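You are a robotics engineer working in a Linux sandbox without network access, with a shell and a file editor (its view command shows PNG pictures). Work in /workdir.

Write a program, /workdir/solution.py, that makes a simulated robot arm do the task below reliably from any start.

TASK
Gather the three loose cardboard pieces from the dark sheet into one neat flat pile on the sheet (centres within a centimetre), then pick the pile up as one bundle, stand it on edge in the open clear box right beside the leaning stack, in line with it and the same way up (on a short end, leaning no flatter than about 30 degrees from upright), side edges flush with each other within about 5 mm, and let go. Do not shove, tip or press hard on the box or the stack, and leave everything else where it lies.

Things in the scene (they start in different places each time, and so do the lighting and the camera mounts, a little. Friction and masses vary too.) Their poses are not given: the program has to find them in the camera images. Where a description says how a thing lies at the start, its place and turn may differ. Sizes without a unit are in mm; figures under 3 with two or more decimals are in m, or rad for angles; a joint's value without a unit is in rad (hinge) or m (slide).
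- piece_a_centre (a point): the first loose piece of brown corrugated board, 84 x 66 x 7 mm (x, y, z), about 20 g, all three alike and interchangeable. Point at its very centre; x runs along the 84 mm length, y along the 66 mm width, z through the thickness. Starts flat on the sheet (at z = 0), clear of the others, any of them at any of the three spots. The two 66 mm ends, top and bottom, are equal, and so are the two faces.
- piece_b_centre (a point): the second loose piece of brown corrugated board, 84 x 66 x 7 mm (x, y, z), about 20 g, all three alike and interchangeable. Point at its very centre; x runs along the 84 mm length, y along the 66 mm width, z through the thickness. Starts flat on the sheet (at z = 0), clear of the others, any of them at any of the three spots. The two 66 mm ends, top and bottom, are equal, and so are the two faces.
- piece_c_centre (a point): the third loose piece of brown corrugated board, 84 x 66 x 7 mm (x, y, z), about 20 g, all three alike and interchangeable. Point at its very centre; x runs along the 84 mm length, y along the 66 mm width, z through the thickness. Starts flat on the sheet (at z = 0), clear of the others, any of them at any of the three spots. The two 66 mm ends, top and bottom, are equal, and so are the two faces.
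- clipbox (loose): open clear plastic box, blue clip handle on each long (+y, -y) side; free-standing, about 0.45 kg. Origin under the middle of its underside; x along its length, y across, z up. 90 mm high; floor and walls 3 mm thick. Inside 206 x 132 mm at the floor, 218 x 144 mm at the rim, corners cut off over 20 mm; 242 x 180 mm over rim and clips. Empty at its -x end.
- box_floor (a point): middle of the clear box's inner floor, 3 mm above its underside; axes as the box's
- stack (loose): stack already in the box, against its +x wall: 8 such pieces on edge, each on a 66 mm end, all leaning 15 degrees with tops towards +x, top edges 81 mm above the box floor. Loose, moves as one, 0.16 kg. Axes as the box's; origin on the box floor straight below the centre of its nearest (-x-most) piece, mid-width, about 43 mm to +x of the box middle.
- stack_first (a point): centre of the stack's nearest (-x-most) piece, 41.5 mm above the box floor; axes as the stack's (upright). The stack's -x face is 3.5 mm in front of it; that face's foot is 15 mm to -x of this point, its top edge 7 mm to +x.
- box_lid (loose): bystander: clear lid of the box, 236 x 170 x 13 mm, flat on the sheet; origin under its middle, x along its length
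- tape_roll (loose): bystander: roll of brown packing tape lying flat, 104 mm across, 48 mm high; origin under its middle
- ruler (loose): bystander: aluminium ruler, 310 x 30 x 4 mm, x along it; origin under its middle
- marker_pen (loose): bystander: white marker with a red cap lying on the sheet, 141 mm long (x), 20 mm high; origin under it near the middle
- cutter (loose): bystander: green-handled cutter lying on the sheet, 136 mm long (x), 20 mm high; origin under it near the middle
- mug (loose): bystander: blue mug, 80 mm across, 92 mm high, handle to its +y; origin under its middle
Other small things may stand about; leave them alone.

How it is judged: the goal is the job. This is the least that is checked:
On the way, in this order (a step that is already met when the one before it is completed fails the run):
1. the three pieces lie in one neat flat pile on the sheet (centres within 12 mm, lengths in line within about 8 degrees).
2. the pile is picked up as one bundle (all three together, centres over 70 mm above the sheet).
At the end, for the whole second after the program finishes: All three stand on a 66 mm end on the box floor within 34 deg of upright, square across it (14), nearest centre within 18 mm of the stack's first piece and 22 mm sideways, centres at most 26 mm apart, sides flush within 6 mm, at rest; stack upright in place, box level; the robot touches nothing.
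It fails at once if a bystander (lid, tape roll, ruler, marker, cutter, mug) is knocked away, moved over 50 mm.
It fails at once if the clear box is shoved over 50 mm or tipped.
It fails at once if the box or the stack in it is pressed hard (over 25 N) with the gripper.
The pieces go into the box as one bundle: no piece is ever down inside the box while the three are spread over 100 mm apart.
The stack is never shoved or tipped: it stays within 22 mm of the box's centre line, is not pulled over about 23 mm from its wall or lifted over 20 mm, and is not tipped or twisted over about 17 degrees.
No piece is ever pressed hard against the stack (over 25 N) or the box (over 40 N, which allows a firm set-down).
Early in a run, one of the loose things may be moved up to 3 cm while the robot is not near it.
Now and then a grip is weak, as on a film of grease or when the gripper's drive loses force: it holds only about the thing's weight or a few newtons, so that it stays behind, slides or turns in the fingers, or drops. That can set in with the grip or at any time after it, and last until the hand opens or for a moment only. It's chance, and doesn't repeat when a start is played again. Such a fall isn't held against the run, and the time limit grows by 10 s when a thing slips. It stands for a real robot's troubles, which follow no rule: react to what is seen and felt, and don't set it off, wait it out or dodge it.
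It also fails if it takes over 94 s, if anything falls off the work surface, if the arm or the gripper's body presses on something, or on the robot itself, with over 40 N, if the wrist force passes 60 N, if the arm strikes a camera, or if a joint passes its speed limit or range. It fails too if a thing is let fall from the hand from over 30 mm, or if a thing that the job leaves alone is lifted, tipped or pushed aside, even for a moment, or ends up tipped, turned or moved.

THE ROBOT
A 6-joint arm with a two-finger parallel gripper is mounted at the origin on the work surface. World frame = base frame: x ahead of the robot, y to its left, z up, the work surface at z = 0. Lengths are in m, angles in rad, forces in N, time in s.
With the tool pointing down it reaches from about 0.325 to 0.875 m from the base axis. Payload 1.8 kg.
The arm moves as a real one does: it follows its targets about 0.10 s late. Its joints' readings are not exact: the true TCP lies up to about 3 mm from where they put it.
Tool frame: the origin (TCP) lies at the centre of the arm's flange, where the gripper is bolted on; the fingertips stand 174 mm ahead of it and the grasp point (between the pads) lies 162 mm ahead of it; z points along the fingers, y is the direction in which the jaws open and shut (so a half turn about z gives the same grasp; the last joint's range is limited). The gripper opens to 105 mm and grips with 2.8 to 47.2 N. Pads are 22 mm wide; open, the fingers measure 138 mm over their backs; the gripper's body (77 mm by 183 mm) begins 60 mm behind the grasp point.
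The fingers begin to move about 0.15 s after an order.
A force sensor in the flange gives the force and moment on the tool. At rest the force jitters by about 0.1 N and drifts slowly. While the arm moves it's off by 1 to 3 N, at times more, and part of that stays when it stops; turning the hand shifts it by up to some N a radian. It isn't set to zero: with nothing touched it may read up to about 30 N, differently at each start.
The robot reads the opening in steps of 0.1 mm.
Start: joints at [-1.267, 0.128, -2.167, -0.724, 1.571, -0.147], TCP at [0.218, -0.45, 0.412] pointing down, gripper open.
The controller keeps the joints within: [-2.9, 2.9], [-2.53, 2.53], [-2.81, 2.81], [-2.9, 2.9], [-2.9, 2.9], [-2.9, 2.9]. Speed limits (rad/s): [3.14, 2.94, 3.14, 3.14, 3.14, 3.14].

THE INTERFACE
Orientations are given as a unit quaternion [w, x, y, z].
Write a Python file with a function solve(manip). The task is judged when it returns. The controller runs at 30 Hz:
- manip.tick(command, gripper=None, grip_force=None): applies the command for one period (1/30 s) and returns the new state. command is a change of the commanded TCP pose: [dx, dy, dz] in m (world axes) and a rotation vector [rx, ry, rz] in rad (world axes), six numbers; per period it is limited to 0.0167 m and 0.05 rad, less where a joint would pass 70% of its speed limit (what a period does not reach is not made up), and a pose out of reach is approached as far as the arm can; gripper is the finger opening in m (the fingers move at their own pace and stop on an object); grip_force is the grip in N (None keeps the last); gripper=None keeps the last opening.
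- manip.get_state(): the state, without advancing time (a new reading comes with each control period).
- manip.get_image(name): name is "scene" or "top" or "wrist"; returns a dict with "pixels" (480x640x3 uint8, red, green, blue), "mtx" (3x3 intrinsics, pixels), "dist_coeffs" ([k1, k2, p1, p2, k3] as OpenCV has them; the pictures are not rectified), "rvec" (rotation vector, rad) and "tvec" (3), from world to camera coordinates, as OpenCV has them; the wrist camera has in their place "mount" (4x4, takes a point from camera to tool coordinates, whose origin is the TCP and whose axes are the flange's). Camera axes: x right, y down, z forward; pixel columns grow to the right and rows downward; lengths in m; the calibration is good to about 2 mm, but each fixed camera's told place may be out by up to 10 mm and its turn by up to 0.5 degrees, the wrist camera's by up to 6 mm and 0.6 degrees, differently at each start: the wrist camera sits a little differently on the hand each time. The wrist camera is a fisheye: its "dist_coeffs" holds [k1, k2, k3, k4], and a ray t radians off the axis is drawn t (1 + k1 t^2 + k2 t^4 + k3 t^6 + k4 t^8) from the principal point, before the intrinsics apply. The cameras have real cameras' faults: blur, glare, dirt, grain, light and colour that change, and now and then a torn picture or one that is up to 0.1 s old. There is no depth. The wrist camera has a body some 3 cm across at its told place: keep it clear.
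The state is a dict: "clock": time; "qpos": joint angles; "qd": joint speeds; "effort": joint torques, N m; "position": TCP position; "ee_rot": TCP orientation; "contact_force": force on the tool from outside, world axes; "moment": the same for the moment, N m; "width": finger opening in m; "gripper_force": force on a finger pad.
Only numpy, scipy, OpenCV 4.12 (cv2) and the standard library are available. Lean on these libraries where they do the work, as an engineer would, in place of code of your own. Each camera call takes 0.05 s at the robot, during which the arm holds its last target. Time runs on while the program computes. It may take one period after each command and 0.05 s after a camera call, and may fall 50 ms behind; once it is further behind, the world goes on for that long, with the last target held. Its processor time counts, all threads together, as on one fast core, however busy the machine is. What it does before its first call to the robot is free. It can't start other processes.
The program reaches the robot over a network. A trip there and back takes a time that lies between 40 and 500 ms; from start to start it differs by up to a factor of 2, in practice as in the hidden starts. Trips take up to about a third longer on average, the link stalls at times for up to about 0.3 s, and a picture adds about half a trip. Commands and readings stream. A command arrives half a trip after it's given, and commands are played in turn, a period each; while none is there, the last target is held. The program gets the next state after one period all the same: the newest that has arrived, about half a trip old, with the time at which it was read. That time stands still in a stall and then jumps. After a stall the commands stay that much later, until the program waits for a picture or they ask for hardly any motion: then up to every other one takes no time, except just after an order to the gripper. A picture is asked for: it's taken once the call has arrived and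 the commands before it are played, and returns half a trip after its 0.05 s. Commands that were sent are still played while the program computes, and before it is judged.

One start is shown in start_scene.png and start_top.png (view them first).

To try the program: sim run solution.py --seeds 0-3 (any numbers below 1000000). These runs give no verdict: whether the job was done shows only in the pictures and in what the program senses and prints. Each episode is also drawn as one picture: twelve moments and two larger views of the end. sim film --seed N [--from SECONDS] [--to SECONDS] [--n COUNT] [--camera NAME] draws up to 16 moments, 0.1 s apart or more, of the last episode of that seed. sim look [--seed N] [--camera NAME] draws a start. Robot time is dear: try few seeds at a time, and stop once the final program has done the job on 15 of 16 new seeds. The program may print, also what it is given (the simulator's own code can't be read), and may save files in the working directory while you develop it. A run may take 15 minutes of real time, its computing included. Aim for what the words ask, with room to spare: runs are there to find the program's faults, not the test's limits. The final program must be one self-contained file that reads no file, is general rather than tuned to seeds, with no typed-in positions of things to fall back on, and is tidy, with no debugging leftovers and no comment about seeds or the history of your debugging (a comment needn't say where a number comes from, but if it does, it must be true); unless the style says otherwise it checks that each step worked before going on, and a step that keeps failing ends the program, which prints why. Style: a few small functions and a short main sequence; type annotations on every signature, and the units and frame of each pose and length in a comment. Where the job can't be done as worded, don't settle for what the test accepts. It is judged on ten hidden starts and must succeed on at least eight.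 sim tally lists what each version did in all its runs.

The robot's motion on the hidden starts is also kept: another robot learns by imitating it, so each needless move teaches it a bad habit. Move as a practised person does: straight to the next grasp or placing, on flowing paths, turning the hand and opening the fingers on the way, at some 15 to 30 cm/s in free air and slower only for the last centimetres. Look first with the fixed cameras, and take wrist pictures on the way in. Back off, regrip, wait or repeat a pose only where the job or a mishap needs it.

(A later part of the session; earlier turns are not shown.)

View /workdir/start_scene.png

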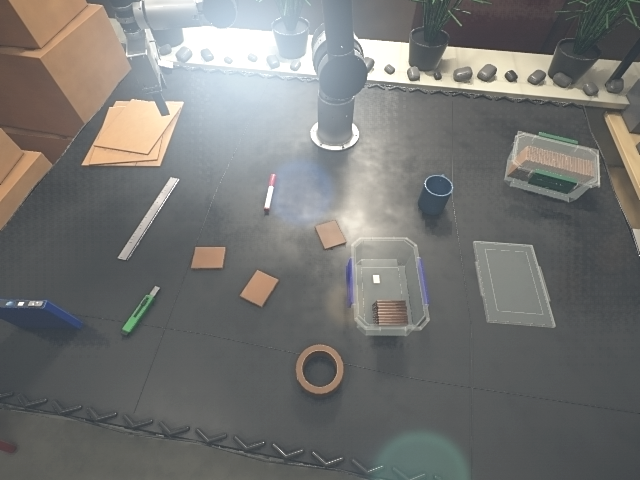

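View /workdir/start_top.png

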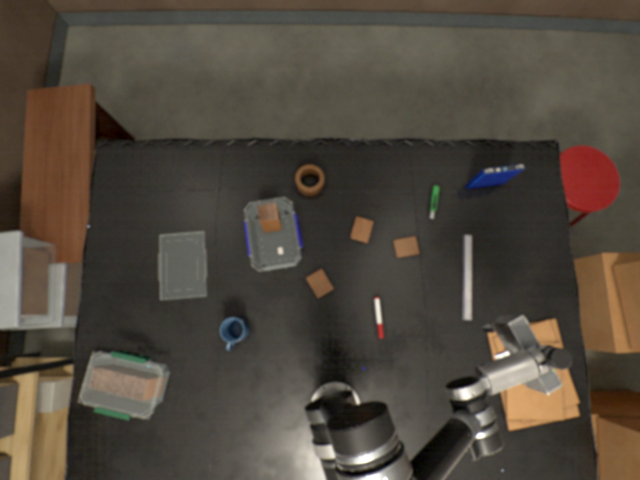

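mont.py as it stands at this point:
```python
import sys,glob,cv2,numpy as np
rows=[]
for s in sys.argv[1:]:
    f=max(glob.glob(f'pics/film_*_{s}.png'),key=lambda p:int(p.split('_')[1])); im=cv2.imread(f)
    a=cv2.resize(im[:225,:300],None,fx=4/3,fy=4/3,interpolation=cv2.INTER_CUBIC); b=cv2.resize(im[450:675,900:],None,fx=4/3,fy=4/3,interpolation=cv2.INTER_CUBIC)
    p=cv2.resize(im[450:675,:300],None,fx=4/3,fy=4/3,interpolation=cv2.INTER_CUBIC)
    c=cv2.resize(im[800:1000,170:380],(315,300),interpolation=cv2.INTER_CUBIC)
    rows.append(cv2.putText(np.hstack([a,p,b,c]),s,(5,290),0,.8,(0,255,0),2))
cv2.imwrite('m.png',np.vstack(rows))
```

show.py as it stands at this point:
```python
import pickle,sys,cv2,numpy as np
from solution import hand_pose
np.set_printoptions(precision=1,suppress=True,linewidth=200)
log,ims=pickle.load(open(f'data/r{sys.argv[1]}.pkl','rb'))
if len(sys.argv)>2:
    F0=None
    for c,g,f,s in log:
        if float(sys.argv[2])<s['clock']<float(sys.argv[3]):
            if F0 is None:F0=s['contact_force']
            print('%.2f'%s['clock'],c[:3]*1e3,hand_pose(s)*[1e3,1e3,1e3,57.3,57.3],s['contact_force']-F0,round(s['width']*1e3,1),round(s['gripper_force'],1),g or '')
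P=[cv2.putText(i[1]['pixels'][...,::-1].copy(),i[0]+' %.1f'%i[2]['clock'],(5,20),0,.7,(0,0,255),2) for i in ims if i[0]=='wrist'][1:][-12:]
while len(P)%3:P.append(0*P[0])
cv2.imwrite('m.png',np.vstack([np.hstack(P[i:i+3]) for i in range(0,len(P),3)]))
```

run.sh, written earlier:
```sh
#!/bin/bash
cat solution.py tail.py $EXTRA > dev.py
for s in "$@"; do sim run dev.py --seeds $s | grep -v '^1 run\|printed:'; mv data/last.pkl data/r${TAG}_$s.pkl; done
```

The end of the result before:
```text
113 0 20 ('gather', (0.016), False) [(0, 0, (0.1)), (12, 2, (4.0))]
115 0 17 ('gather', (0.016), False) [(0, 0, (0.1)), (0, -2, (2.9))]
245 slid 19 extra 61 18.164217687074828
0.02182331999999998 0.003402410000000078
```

```bash
cd /workdir && ./run.sh 113 115 226 229 | sed 's/np.float64//g;s/array//g' | grep -v 'choose_site\|drawn'; python mont.py 113 115 226 229
```

View /workdir/m.png

```text
seed 113: ran (31.95 s, 0.28 s of it while the program computed)
  peaks (forces smoothed over 0.04 s; joint_speed as a share of its limit): {'wrist_N': 7.78, 'joint_speed': 0.4}
    0.0-3.2 first_look (([ 0.0052, -0.0019, -0.0078, -0.0043]), ([0.0051, 0.0018, 0.0009]), ([0.6453, 0.2215, 0.4986]), [([ 0.5657, -0.1282,  1.5188]), ([ 0.6875, -0.0705, -1.3375]), ([0.5363, 0.0113, 0.15  ])])
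    5.1-5.4 look_at [ 0.5659 -0.1256  0.007   1.5125  0.    ]
    3.2-10.2 transfer (([ 0.6872, -0.0699,  0.014 , -1.3375,  0.    ]), (0.0003))
    11.9-12.2 look_at [0.5501 0.0319 0.007  0.15   0.    ]
    10.2-19.2 transfer (([ 0.6871, -0.0707,  0.021 , -1.3469,  0.    ]), (0.0003))
    19.2-23.8 grip_pile ((0.01724386632258122), (0.015790447432670694))
    Done: the bundle stands against the stack.
seed 115: ran (31.53 s, 0.29 s of it while the program computed)
  peaks (forces smoothed over 0.04 s; joint_speed as a share of its limit): {'wrist_N': 11.55, 'joint_speed': 0.41}
    0.0-3.1 first_look (([-0.0031,  0.0142,  0.0059, -0.0001]), ([0.0026, 0.0009, 0.0072]), ([0.5813, 0.2734, 0.4113]), [([ 0.6535, -0.0982, -0.9625]), ([ 0.4492, -0.2247, -1.1375]), ([ 0.505 ,  0.0668, -0.425 ])])
    4.7-5.0 look_at [ 0.6438 -0.1114  0.007  -0.9531  0.    ]
    3.1-10.2 transfer (([ 0.4491, -0.2249,  0.014 , -1.1344,  0.    ]), (0.0001))
    12.8-13.2 look_at [ 0.502   0.0683  0.007  -0.4562  0.    ]
    10.2-17.6 transfer (([ 0.448 , -0.2265,  0.021 , -1.1313,  0.    ]), (0.0001))
    17.6-22.2 grip_pile ((0.01738625765835016), (0.015721453315702325))
    Done: the bundle stands against the stack.
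seed 226: ran (48.03 s, 1.7 s of it while the program computed)
  peaks (forces smoothed over 0.04 s; joint_speed as a share of its limit): {'wrist_N': 10.48, 'joint_speed': 0.34}
    0.0-3.4 first_look (([ 0.0023, -0.0019, -0.0067,  0.0053]), ([-0.0029,  0.0009,  0.0034]), ([0.6415, 0.2297, 0.5359]), [([0.4805, 0.0468, 0.0938]), ([ 0.5593, -0.2462, -1.5375]), ([ 0.6685, -0.043 ,  1.3438])])
    5.4-5.8 look_at [ 0.5625 -0.2452  0.007  -1.5406  0.    ]
    3.4-11.0 transfer (([ 0.6686, -0.0419,  0.014 , -1.7978,  0.    ]), (0.0002))
    13.5-13.9 look_at [0.4774 0.0455 0.007  0.0906 0.    ]
    11.0-19.1 transfer (([ 0.6684, -0.0425,  0.021 , -1.7916,  0.    ]), (0.0002))
    19.1-21.8 grip_pile ((0.0172972096146303), (0.015827940640592373))
    Try 1: the grip has gone weak.
    27.3-27.8 look_at [ 0.6664 -0.0404  0.02    1.3422 -0.    ]
    23.1-27.8 survey 
    27.8-30.9 grip_pile ((0.017197612907105166), (0.015925864998931952))
    Try 2: the grip has gone weak.
    36.4-36.8 look_at [ 0.6647 -0.0412  0.0195  1.3328 -0.    ]
    32.1-36.8 survey 
    36.8-39.7 grip_pile ((0.017231196024548204), (0.01622755064185114))
    Done: the bundle stands against the stack.
seed 229: ran (30.32 s, 0.37 s of it while the program computed)
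  peaks (forces smoothed over 0.04 s; joint_speed as a share of its limit): {'wrist_N': 11.25, 'joint_speed': 0.51}
    0.0-3.1 first_look (([-0.0143,  0.002 , -0.0003, -0.009 ]), ([-0.0031,  0.0054,  0.0019]), ([0.5973, 0.2295, 0.4736]), [([ 0.6507, -0.066 , -1.05  ]), ([0.412, 0.075, 1.275]), ([ 0.418 , -0.2127, -0.7   ])])
    4.8-5.2 look_at [ 0.6395 -0.0542  0.007  -1.0594  0.    ]
    3.1-10.5 transfer (([ 0.4188, -0.2141,  0.014 , -0.6906,  0.    ]), (0.0001))
    13.2-13.5 look_at [0.4151 0.077  0.007  1.2594 0.    ]
    10.5-18.8 transfer (([ 0.4181, -0.2136,  0.021 , -0.6844,  0.    ]), (0.0001))
    18.8-21.5 grip_pile ((0.01637171185376901), (0.016036793673124345))
    Done: the bundle stands against the stack.
```

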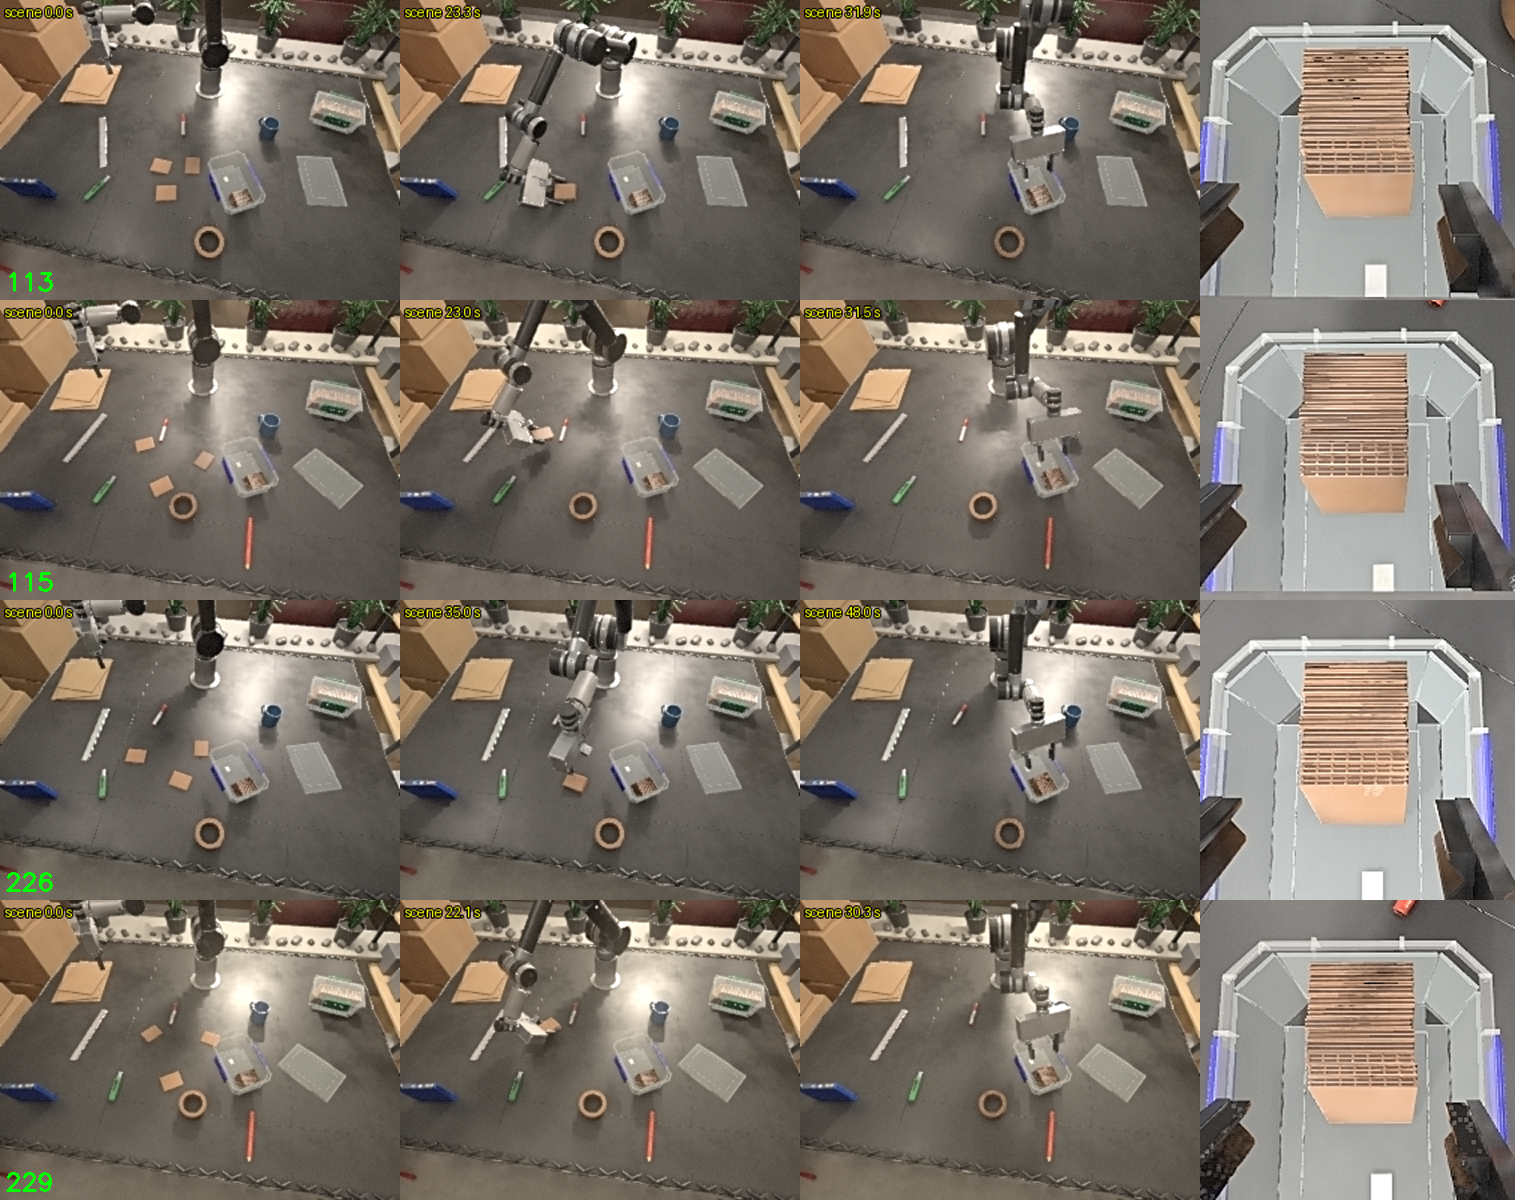

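```bash
cd /workdir && python show.py _226 21.3 23.2 | awk 'NR%2'; echo; python show.py _226 30.5 32.2 | awk 'NR%2'; echo;  python show.py _226 39.4 40.6 | awk 'NR%3==0'
```

```text
21.33 [ 0.   0.  -0.3] [ 664.6  -59.4   17.8 -102.7   49.9] [0. 0. 0.] 84.1 0.0 
21.40 [0. 0. 0.] [ 664.4  -59.3   17.2 -102.7   49.9] [ 0.3 -0.4  0. ] 84.1 0.0 
21.46 [0. 0. 0.] [ 664.3  -59.3   16.8 -102.8   49.9] [-0.1 -0.7  0.3] 84.1 0.0 
21.53 [0. 0. 0.] [ 664.2  -59.3   16.3 -102.8   49.9] [ 0.5 -0.7  0. ] 84.1 0.0 
21.60 [0. 0. 0.] [ 664.2  -59.3   16.1 -102.9   49.9] [ 0.5 -0.9  0.9] 84.1 0.6 
21.67 [0. 0. 0.] [ 664.2  -59.3   16.1 -102.9   49.9] [-1.1 -0.7  1.3] 77.6 0.6 
21.73 [0. 0. 0.] [ 664.2  -59.3   16.  -102.9   49.9] [-0.8 -1.   0.7] 66.3 0.7 
21.79 [0. 0. 0.] [ 664.2  -59.3   16.  -102.9   49.9] [-0.6 -0.7  1.2] 65.9 40.0 
21.87 [0.  0.  0.6] [ 664.2  -59.3   16.  -102.9   49.9] [-0.7 -0.5  1.3] 65.9 40.0 
21.93 [0.1 0.  1.7] [ 664.2  -59.3   16.1 -102.9   49.9] [-0.1 -0.7  0.6] 65.7 40.5 
21.99 [0.3 0.2 3.1] [ 664.2  -59.3   16.1 -102.8   49.9] [ 0.2 -0.9  0.7] 66.0 5.9 
22.07 [0.7 0.5 4.3] [ 664.3  -59.3   16.1 -102.8   49.9] [ 0.5 -1.1  0.4] 66.0 2.4 
22.13 [1.3 0.9 5.2] [ 664.3  -59.3   16.3 -102.7   49.9] [ 0.1 -0.7 -1.3] 66.0 1.8 
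22.20 [-0.1  0.6 -0.2] [ 663.9  -59.2   18.7 -102.7   49.9] [-0.6 -0.3 -2.7] 65.7 40.1 
22.26 [-0.2  1.3 -0.9] [ 663.1  -60.1   23.5 -102.5   49.6] [-0.3 -0.4 -2.9] 65.7 40.0 
22.33 [-0.4  0.6 -1.6] [ 663.2  -61.7   33.2 -101.8   49. ] [ 0.1 -0.9 -1.4] 65.7 40.0 
22.40 [-0.5 -0.4 -2.4] [ 665.5  -62.9   40.6 -101.2   48.8] [ 0.7 -0.8  1.6] 65.7 40.0 
22.47 [-0.4 -1.2 -2.7] [ 666.3  -61.9   41.8 -101.5   48.8] [-1.8 -0.7 -2.9] 65.7 40.0 
22.53 [-0.3 -1.  -1.7] [ 669.6  -60.    43.9 -101.3   49. ] [ 0.3 -1.1  0.5] 65.7 40.0 
22.59 [-0.2 -0.7 -1.1] [ 669.7  -58.3   40.9 -101.4   49.3] [ 0.7 -0.7  0.2] 65.7 40.0 
22.67 [-0.1 -0.5 -0.7] [ 667.6  -56.8   32.7 -102.    49.5] [ 1.1 -0.7 -0.5] 65.7 40.0 
22.73 [0. 0. 0.] [ 665.5  -55.7   25.4 -102.5   49.7] [ 0.4 -0.  -1. ] 65.7 40.0 
22.80 [0. 0. 0.] [ 664.   -54.9   20.6 -102.9   49.8] [ 0.4 -0.1 -1.5] 65.7 40.0 
22.87 [0. 0. 0.] [ 663.3  -54.6   18.5 -102.8   49.8] [-0.  -0.7 -0.7] 65.7 40.0 
22.93 [0. 0. 0.] [ 663.4  -54.5   18.4 -102.7   49.9] [ 0.1 -0.5 -0.6] 65.7 40.0 
22.99 [0. 0. 0.] [ 663.4  -55.1   18.4 -102.6   49.9] [ 0.5 -0.1 -0.7] 65.7 40.0 
23.07 [0. 0. 0.] [ 663.3  -56.3   18.4 -102.7   49.9] [ 0.5 -0.6 -0. ] 67.9 0.0 
23.13 [0. 0. 0.] [ 663.2  -57.3   18.4 -102.8   49.9] [-0.  -0.4 -0.4] 77.4 0.0 

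30.54 [0. 0. 0.] [ 661.8  -56.9   16.5 -103.4   49.9] [0. 0. 0.] 84.1 0.0 
30.61 [0. 0. 0.] [ 662.1  -57.1   16.1 -103.3   49.9] [-0.3 -0.   0.3] 84.1 0.2 
30.68 [0. 0. 0.] [ 662.2  -57.1   16.  -103.3   49.9] [-3.  -0.8  3.8] 84.1 1.9 
30.74 [0. 0. 0.] [ 662.2  -57.    15.9 -103.3   49.9] [-4.   0.9  4.5] 81.0 2.2 
30.81 [0. 0. 0.] [ 662.2  -57.    16.  -103.3   49.9] [-4.1  0.8  3.7] 70.7 1.9 
30.87 [0. 0. 0.] [ 662.2  -57.1   16.  -103.3   49.9] [-2.7  1.   2.1] 65.9 40.1 
30.94 [0. 0. 0.] [ 662.4  -57.2   16.1 -103.2   49.9] [-0.7  0.6  0. ] 65.9 40.0 
31.01 [0.  0.  0.8] [ 662.5  -57.2   16.2 -103.1   49.9] [-0.7  0.7 -0.4] 65.9 40.1 
31.07 [0.1 0.1 2.4] [ 662.5  -57.2   16.3 -103.1   49.9] [ 0.1  0.3 -0.3] 66.0 9.6 
31.13 [0.5 0.3 3.7] [ 662.5  -57.2   16.3 -103.1   49.9] [-0.3  0.4 -0.2] 66.0 3.5 
31.20 [1.  0.7 4.8] [ 662.5  -57.2   16.3 -103.1   49.9] [ 0.2  0.1 -0.1] 66.0 3.2 
31.27 [-0.   0.7 -0.2] [ 662.6  -57.2   17.3 -102.9   49.9] [ 0.  -0.4 -0.8] 66.0 3.2 
31.34 [-0.2  1.2 -1. ] [ 661.4  -57.8   21.5 -102.9   49.6] [-1.1  1.  -3. ] 65.7 40.0 
31.41 [-0.3  0.2 -1.6] [ 662.4  -59.2   29.9 -102.4   49.3] [-1.3 -0.5 -1.3] 65.7 40.0 
31.47 [-0.4 -0.8 -2.5] [ 664.6  -60.2   36.5 -101.8   49.1] [ 1.1 -0.8  0.6] 65.7 40.0 
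31.54 [-0.3 -0.9 -1.7] [ 665.4  -60.5   37.9 -102.3   49.1] [-0.8 -0.3 -2.3] 65.7 40.0 
31.61 [-0.2 -0.7 -1.1] [ 667.3  -59.6   38.7 -102.1   49.3] [ 0.1  0.3 -0.3] 65.7 40.0 
31.68 [-0.1 -0.5 -0.7] [ 666.8  -58.7   34.4 -102.3   49.5] [ 0.1  0.2 -0.6] 65.7 40.0 
31.74 [0. 0. 0.] [ 664.8  -57.6   27.8 -102.8   49.6] [-0.3  0.1 -0.8] 65.7 40.0 
31.80 [0. 0. 0.] [ 663.2  -56.8   23.  -103.2   49.7] [-0.5  0.1 -1. ] 65.7 40.0 
31.88 [0. 0. 0.] [ 662.1  -56.3   19.5 -103.4   49.8] [-0.1  0.2 -0.9] 65.7 40.0 
31.93 [0. 0. 0.] [ 661.9  -56.1   18.8 -103.4   49.8] [-0.1  0.1 -0.3] 65.7 40.0 
32.00 [0. 0. 0.] [ 662.1  -56.2   19.  -103.2   49.8] [-0.2 -0.1 -0.4] 65.7 40.0 
32.07 [0. 0. 0.] [ 662.1  -56.2   19.  -103.2   49.8] [0.1 0.2 1. ] 67.9 0.0 
32.14 [0. 0. 0.] [ 662.2  -56.2   19.1 -103.1   49.8] [0.1 0.1 0.1] 78.4 0.0 

39.48 [0. 0. 0.] [ 660.1  -57.7   16.3 -103.8   49.9] [ 0.  -0.1 -0.1] 84.1 0.0 
39.57 [0. 0. 0.] [ 660.3  -57.8   16.3 -103.8   49.9] [-0.   0.2  0. ] 77.6 0.0 
39.67 [0. 0. 0.] [ 660.4  -57.9   16.4 -103.7   49.9] [ 0.2  0.4 -0.2] 65.7 40.0 
39.77 [0.  0.  0.8] [ 660.4  -57.9   16.5 -103.7   49.9] [-0.   0.1 -0.4] 65.7 40.0 
39.87 [0.3 0.2 3.1] [ 660.5  -57.9   16.5 -103.7   49.9] [ 0.1  0.4 -0.7] 65.7 40.0 
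39.97 [1.  0.6 4.8] [ 660.5  -57.9   16.7 -103.6   49.9] [-0.2  0.2 -1.6] 65.7 40.0 
40.07 [1.8 1.3 5.8] [ 659.9  -58.3   21.9 -103.5   49.7] [-0.2  0.  -2.2] 65.7 40.0 
40.17 [2.5 2.2 6.3] [ 658.1  -61.    34.3 -102.4   48.7] [-0.6 -0.2 -2.4] 65.7 40.0 
40.27 [2.5 2.7 5.8] [657.8 -62.7  48.6 -99.9  46.7] [ 0.1  0.  -1.3] 65.7 40.0 
40.38 [2.2 3.  5.2] [658.1 -61.5  63.3 -96.2  44.1] [-0.4 -0.3 -1.5] 65.7 40.0 
40.48 [1.9 3.3 4.8] [658.1 -59.3  76.4 -92.   41.1] [ 0.3 -0.3 -0.8] 65.7 40.0 
40.58 [1.5 3.6 4.4] [657.5 -56.8  86.7 -87.8  38.1] [-0.1 -0.7 -1.8] 65.7 40.0
```

```bash
cd /workdir && md5sum solution.py && sim run solution.py --seeds 120-125 | grep -v 'drawn\|printed:' && python mont.py 120 121 122 123 124 125
```

View /workdir/m.png

```text
1621bed4936119b5dcf43a0ea2e11319  solution.py
seed 120: ran (33.96 s, 0.47 s of it while the program computed)
  peaks (forces smoothed over 0.04 s; joint_speed as a share of its limit): {'wrist_N': 14.5, 'joint_speed': 0.45}
    Done: the bundle stands against the stack.
seed 121: ran (33.52 s, 0.46 s of it while the program computed)
  peaks (forces smoothed over 0.04 s; joint_speed as a share of its limit): {'wrist_N': 8.8, 'joint_speed': 0.54}
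    Done: the bundle stands against the stack.
seed 122: ran (28.17 s, 0.37 s of it while the program computed)
  peaks (forces smoothed over 0.04 s; joint_speed as a share of its limit): {'wrist_N': 11.07, 'joint_speed': 0.31}
    Done: the bundle stands against the stack.
seed 123: ran (36.33 s, 1.01 s of it while the program computed)
  peaks (forces smoothed over 0.04 s; joint_speed as a share of its limit): {'wrist_N': 11.55, 'joint_speed': 0.36}
    Try 1: the grip has gone weak.
    Done: the bundle stands against the stack.
seed 124: ran (28.89 s, 0.36 s of it while the program computed)
  peaks (forces smoothed over 0.04 s; joint_speed as a share of its limit): {'wrist_N': 13.09, 'joint_speed': 0.4}
    Done: the bundle stands against the stack.
seed 125: ran (25.99 s, 0.33 s of it while the program computed)
  peaks (forces smoothed over 0.04 s; joint_speed as a share of its limit): {'wrist_N': 18.18, 'joint_speed': 0.49}
    Done: the bundle stands against the stack.
6 run
```

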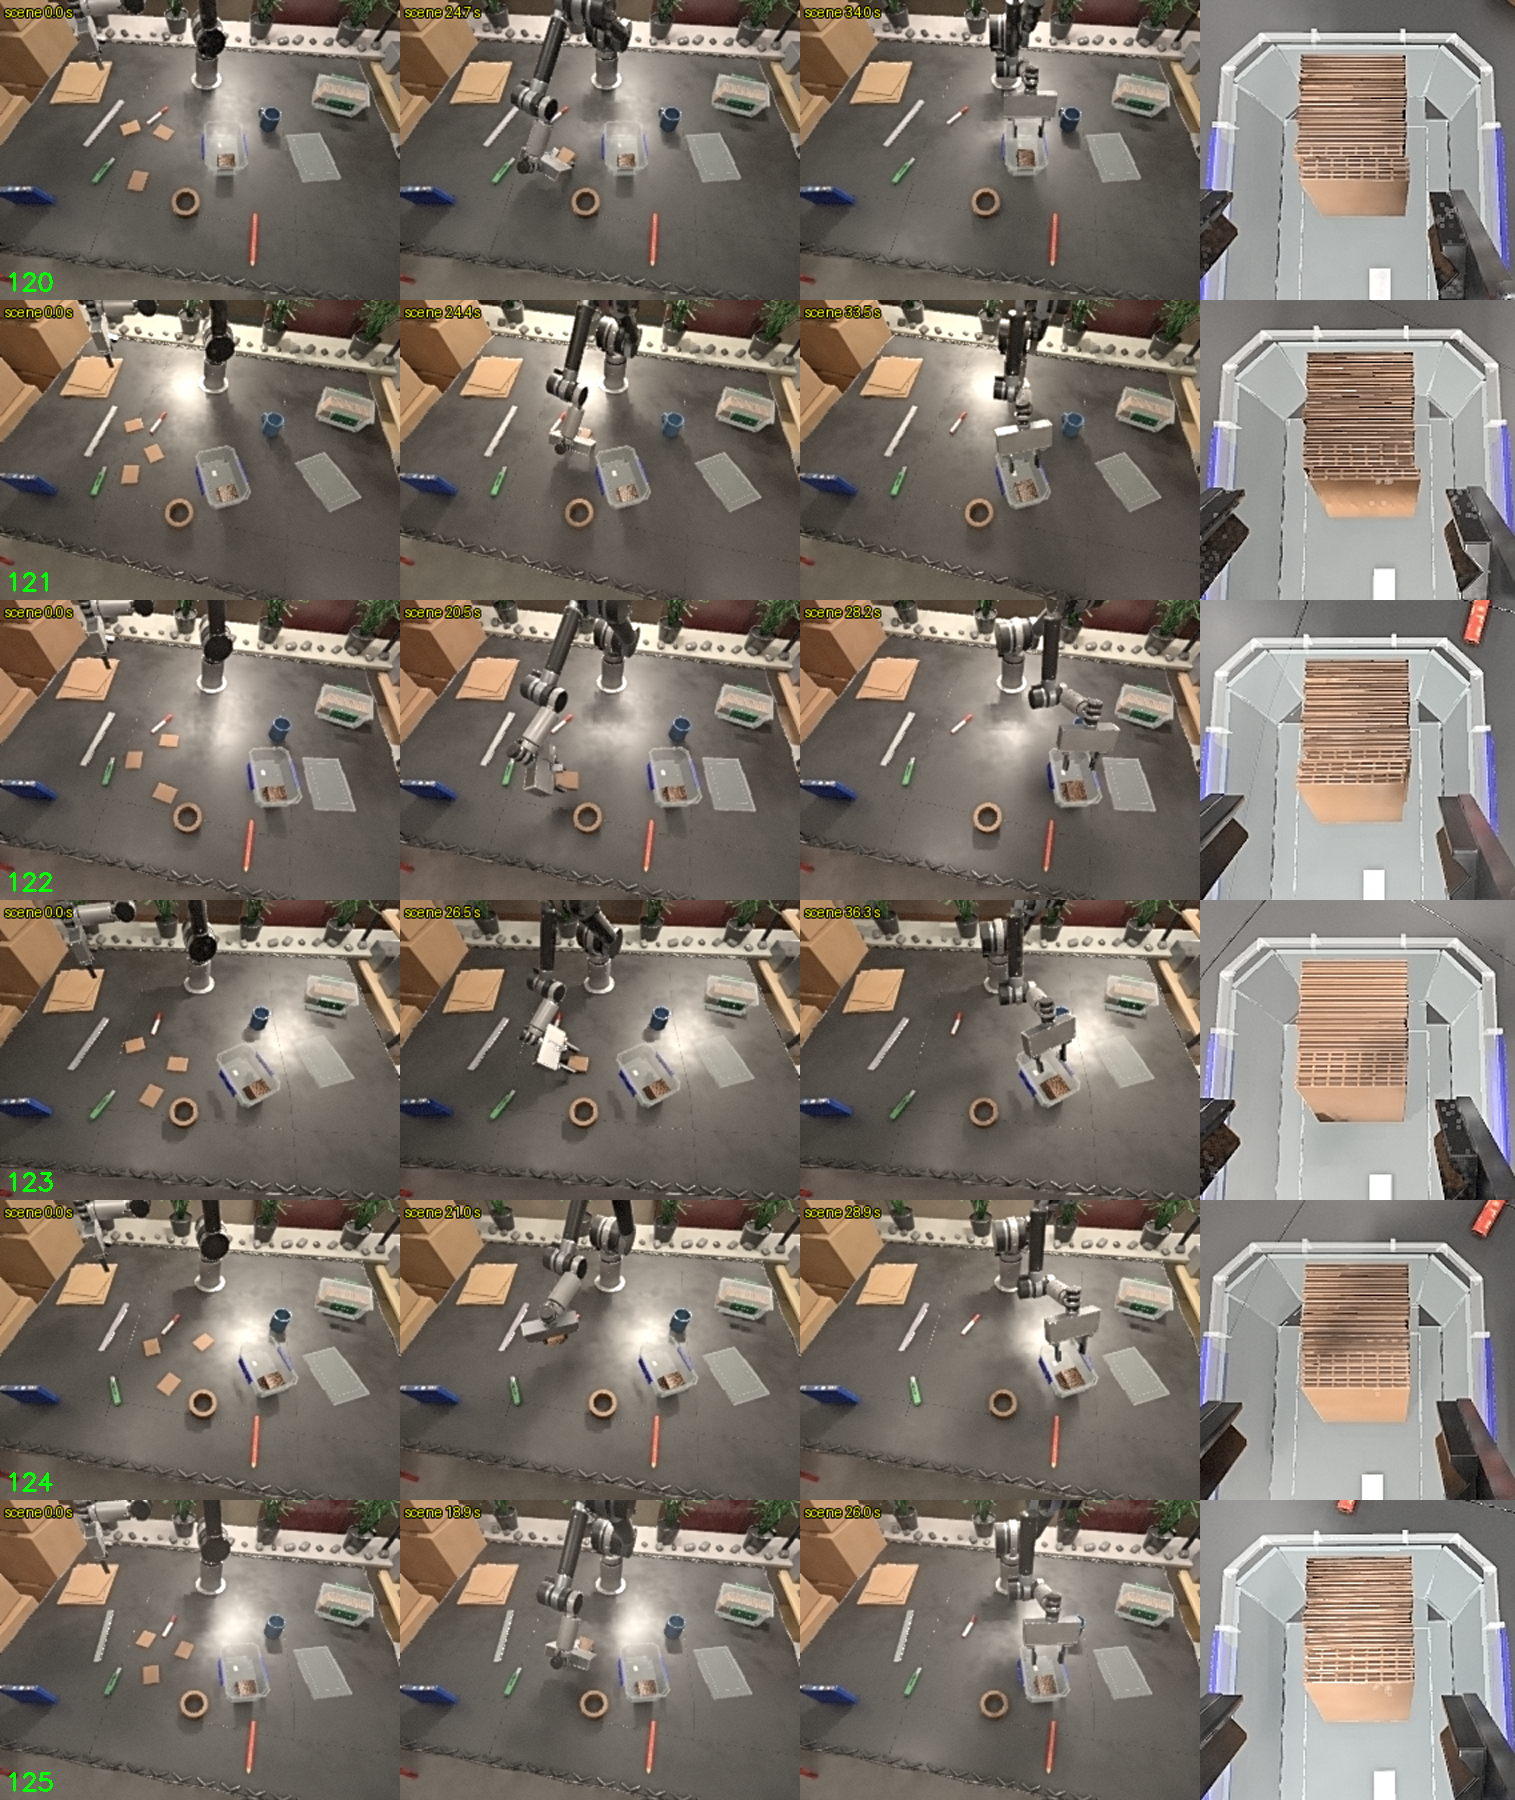

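```bash
cd /workdir && sim run solution.py --seeds 126-130 | grep -v 'drawn\|printed:' && python mont.py 126 127 128 129 130
```

View /workdir/m.png

```text
seed 126: ran (52.28 s, 1.1 s of it while the program computed)
  peaks (forces smoothed over 0.04 s; joint_speed as a share of its limit): {'wrist_N': 32.2, 'joint_speed': 0.52}
    Try 1: the bundle has turned in the fingers.
    Done: the bundle stands against the stack.
seed 127: ran (86.55 s, 5.81 s of it while the program computed)
  peaks (forces smoothed over 0.04 s; joint_speed as a share of its limit): {'wrist_N': 13.21, 'joint_speed': 0.46}
    Try 1: the bundle has lost a piece or slid in the fingers.
    Stopped: the pieces do not come together in one pile.
seed 128: ran (44.78 s, 2.27 s of it while the program computed)
  peaks (forces smoothed over 0.04 s; joint_speed as a share of its limit): {'wrist_N': 8.02, 'joint_speed': 0.41}
    Try 1: the cardboard slipped out of the fingers.
    Try 2: the cardboard slipped out of the fingers.
    Done: the bundle stands against the stack.
seed 129: ran (28.2 s, 0.35 s of it while the program computed)
  peaks (forces smoothed over 0.04 s; joint_speed as a share of its limit): {'wrist_N': 16.56, 'joint_speed': 0.38}
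    Done: the bundle stands against the stack.
seed 130: ran (28.42 s, 0.37 s of it while the program computed)
  peaks (forces smoothed over 0.04 s; joint_speed as a share of its limit): {'wrist_N': 15.79, 'joint_speed': 0.42}
    Done: the bundle stands against the stack.
5 run
```

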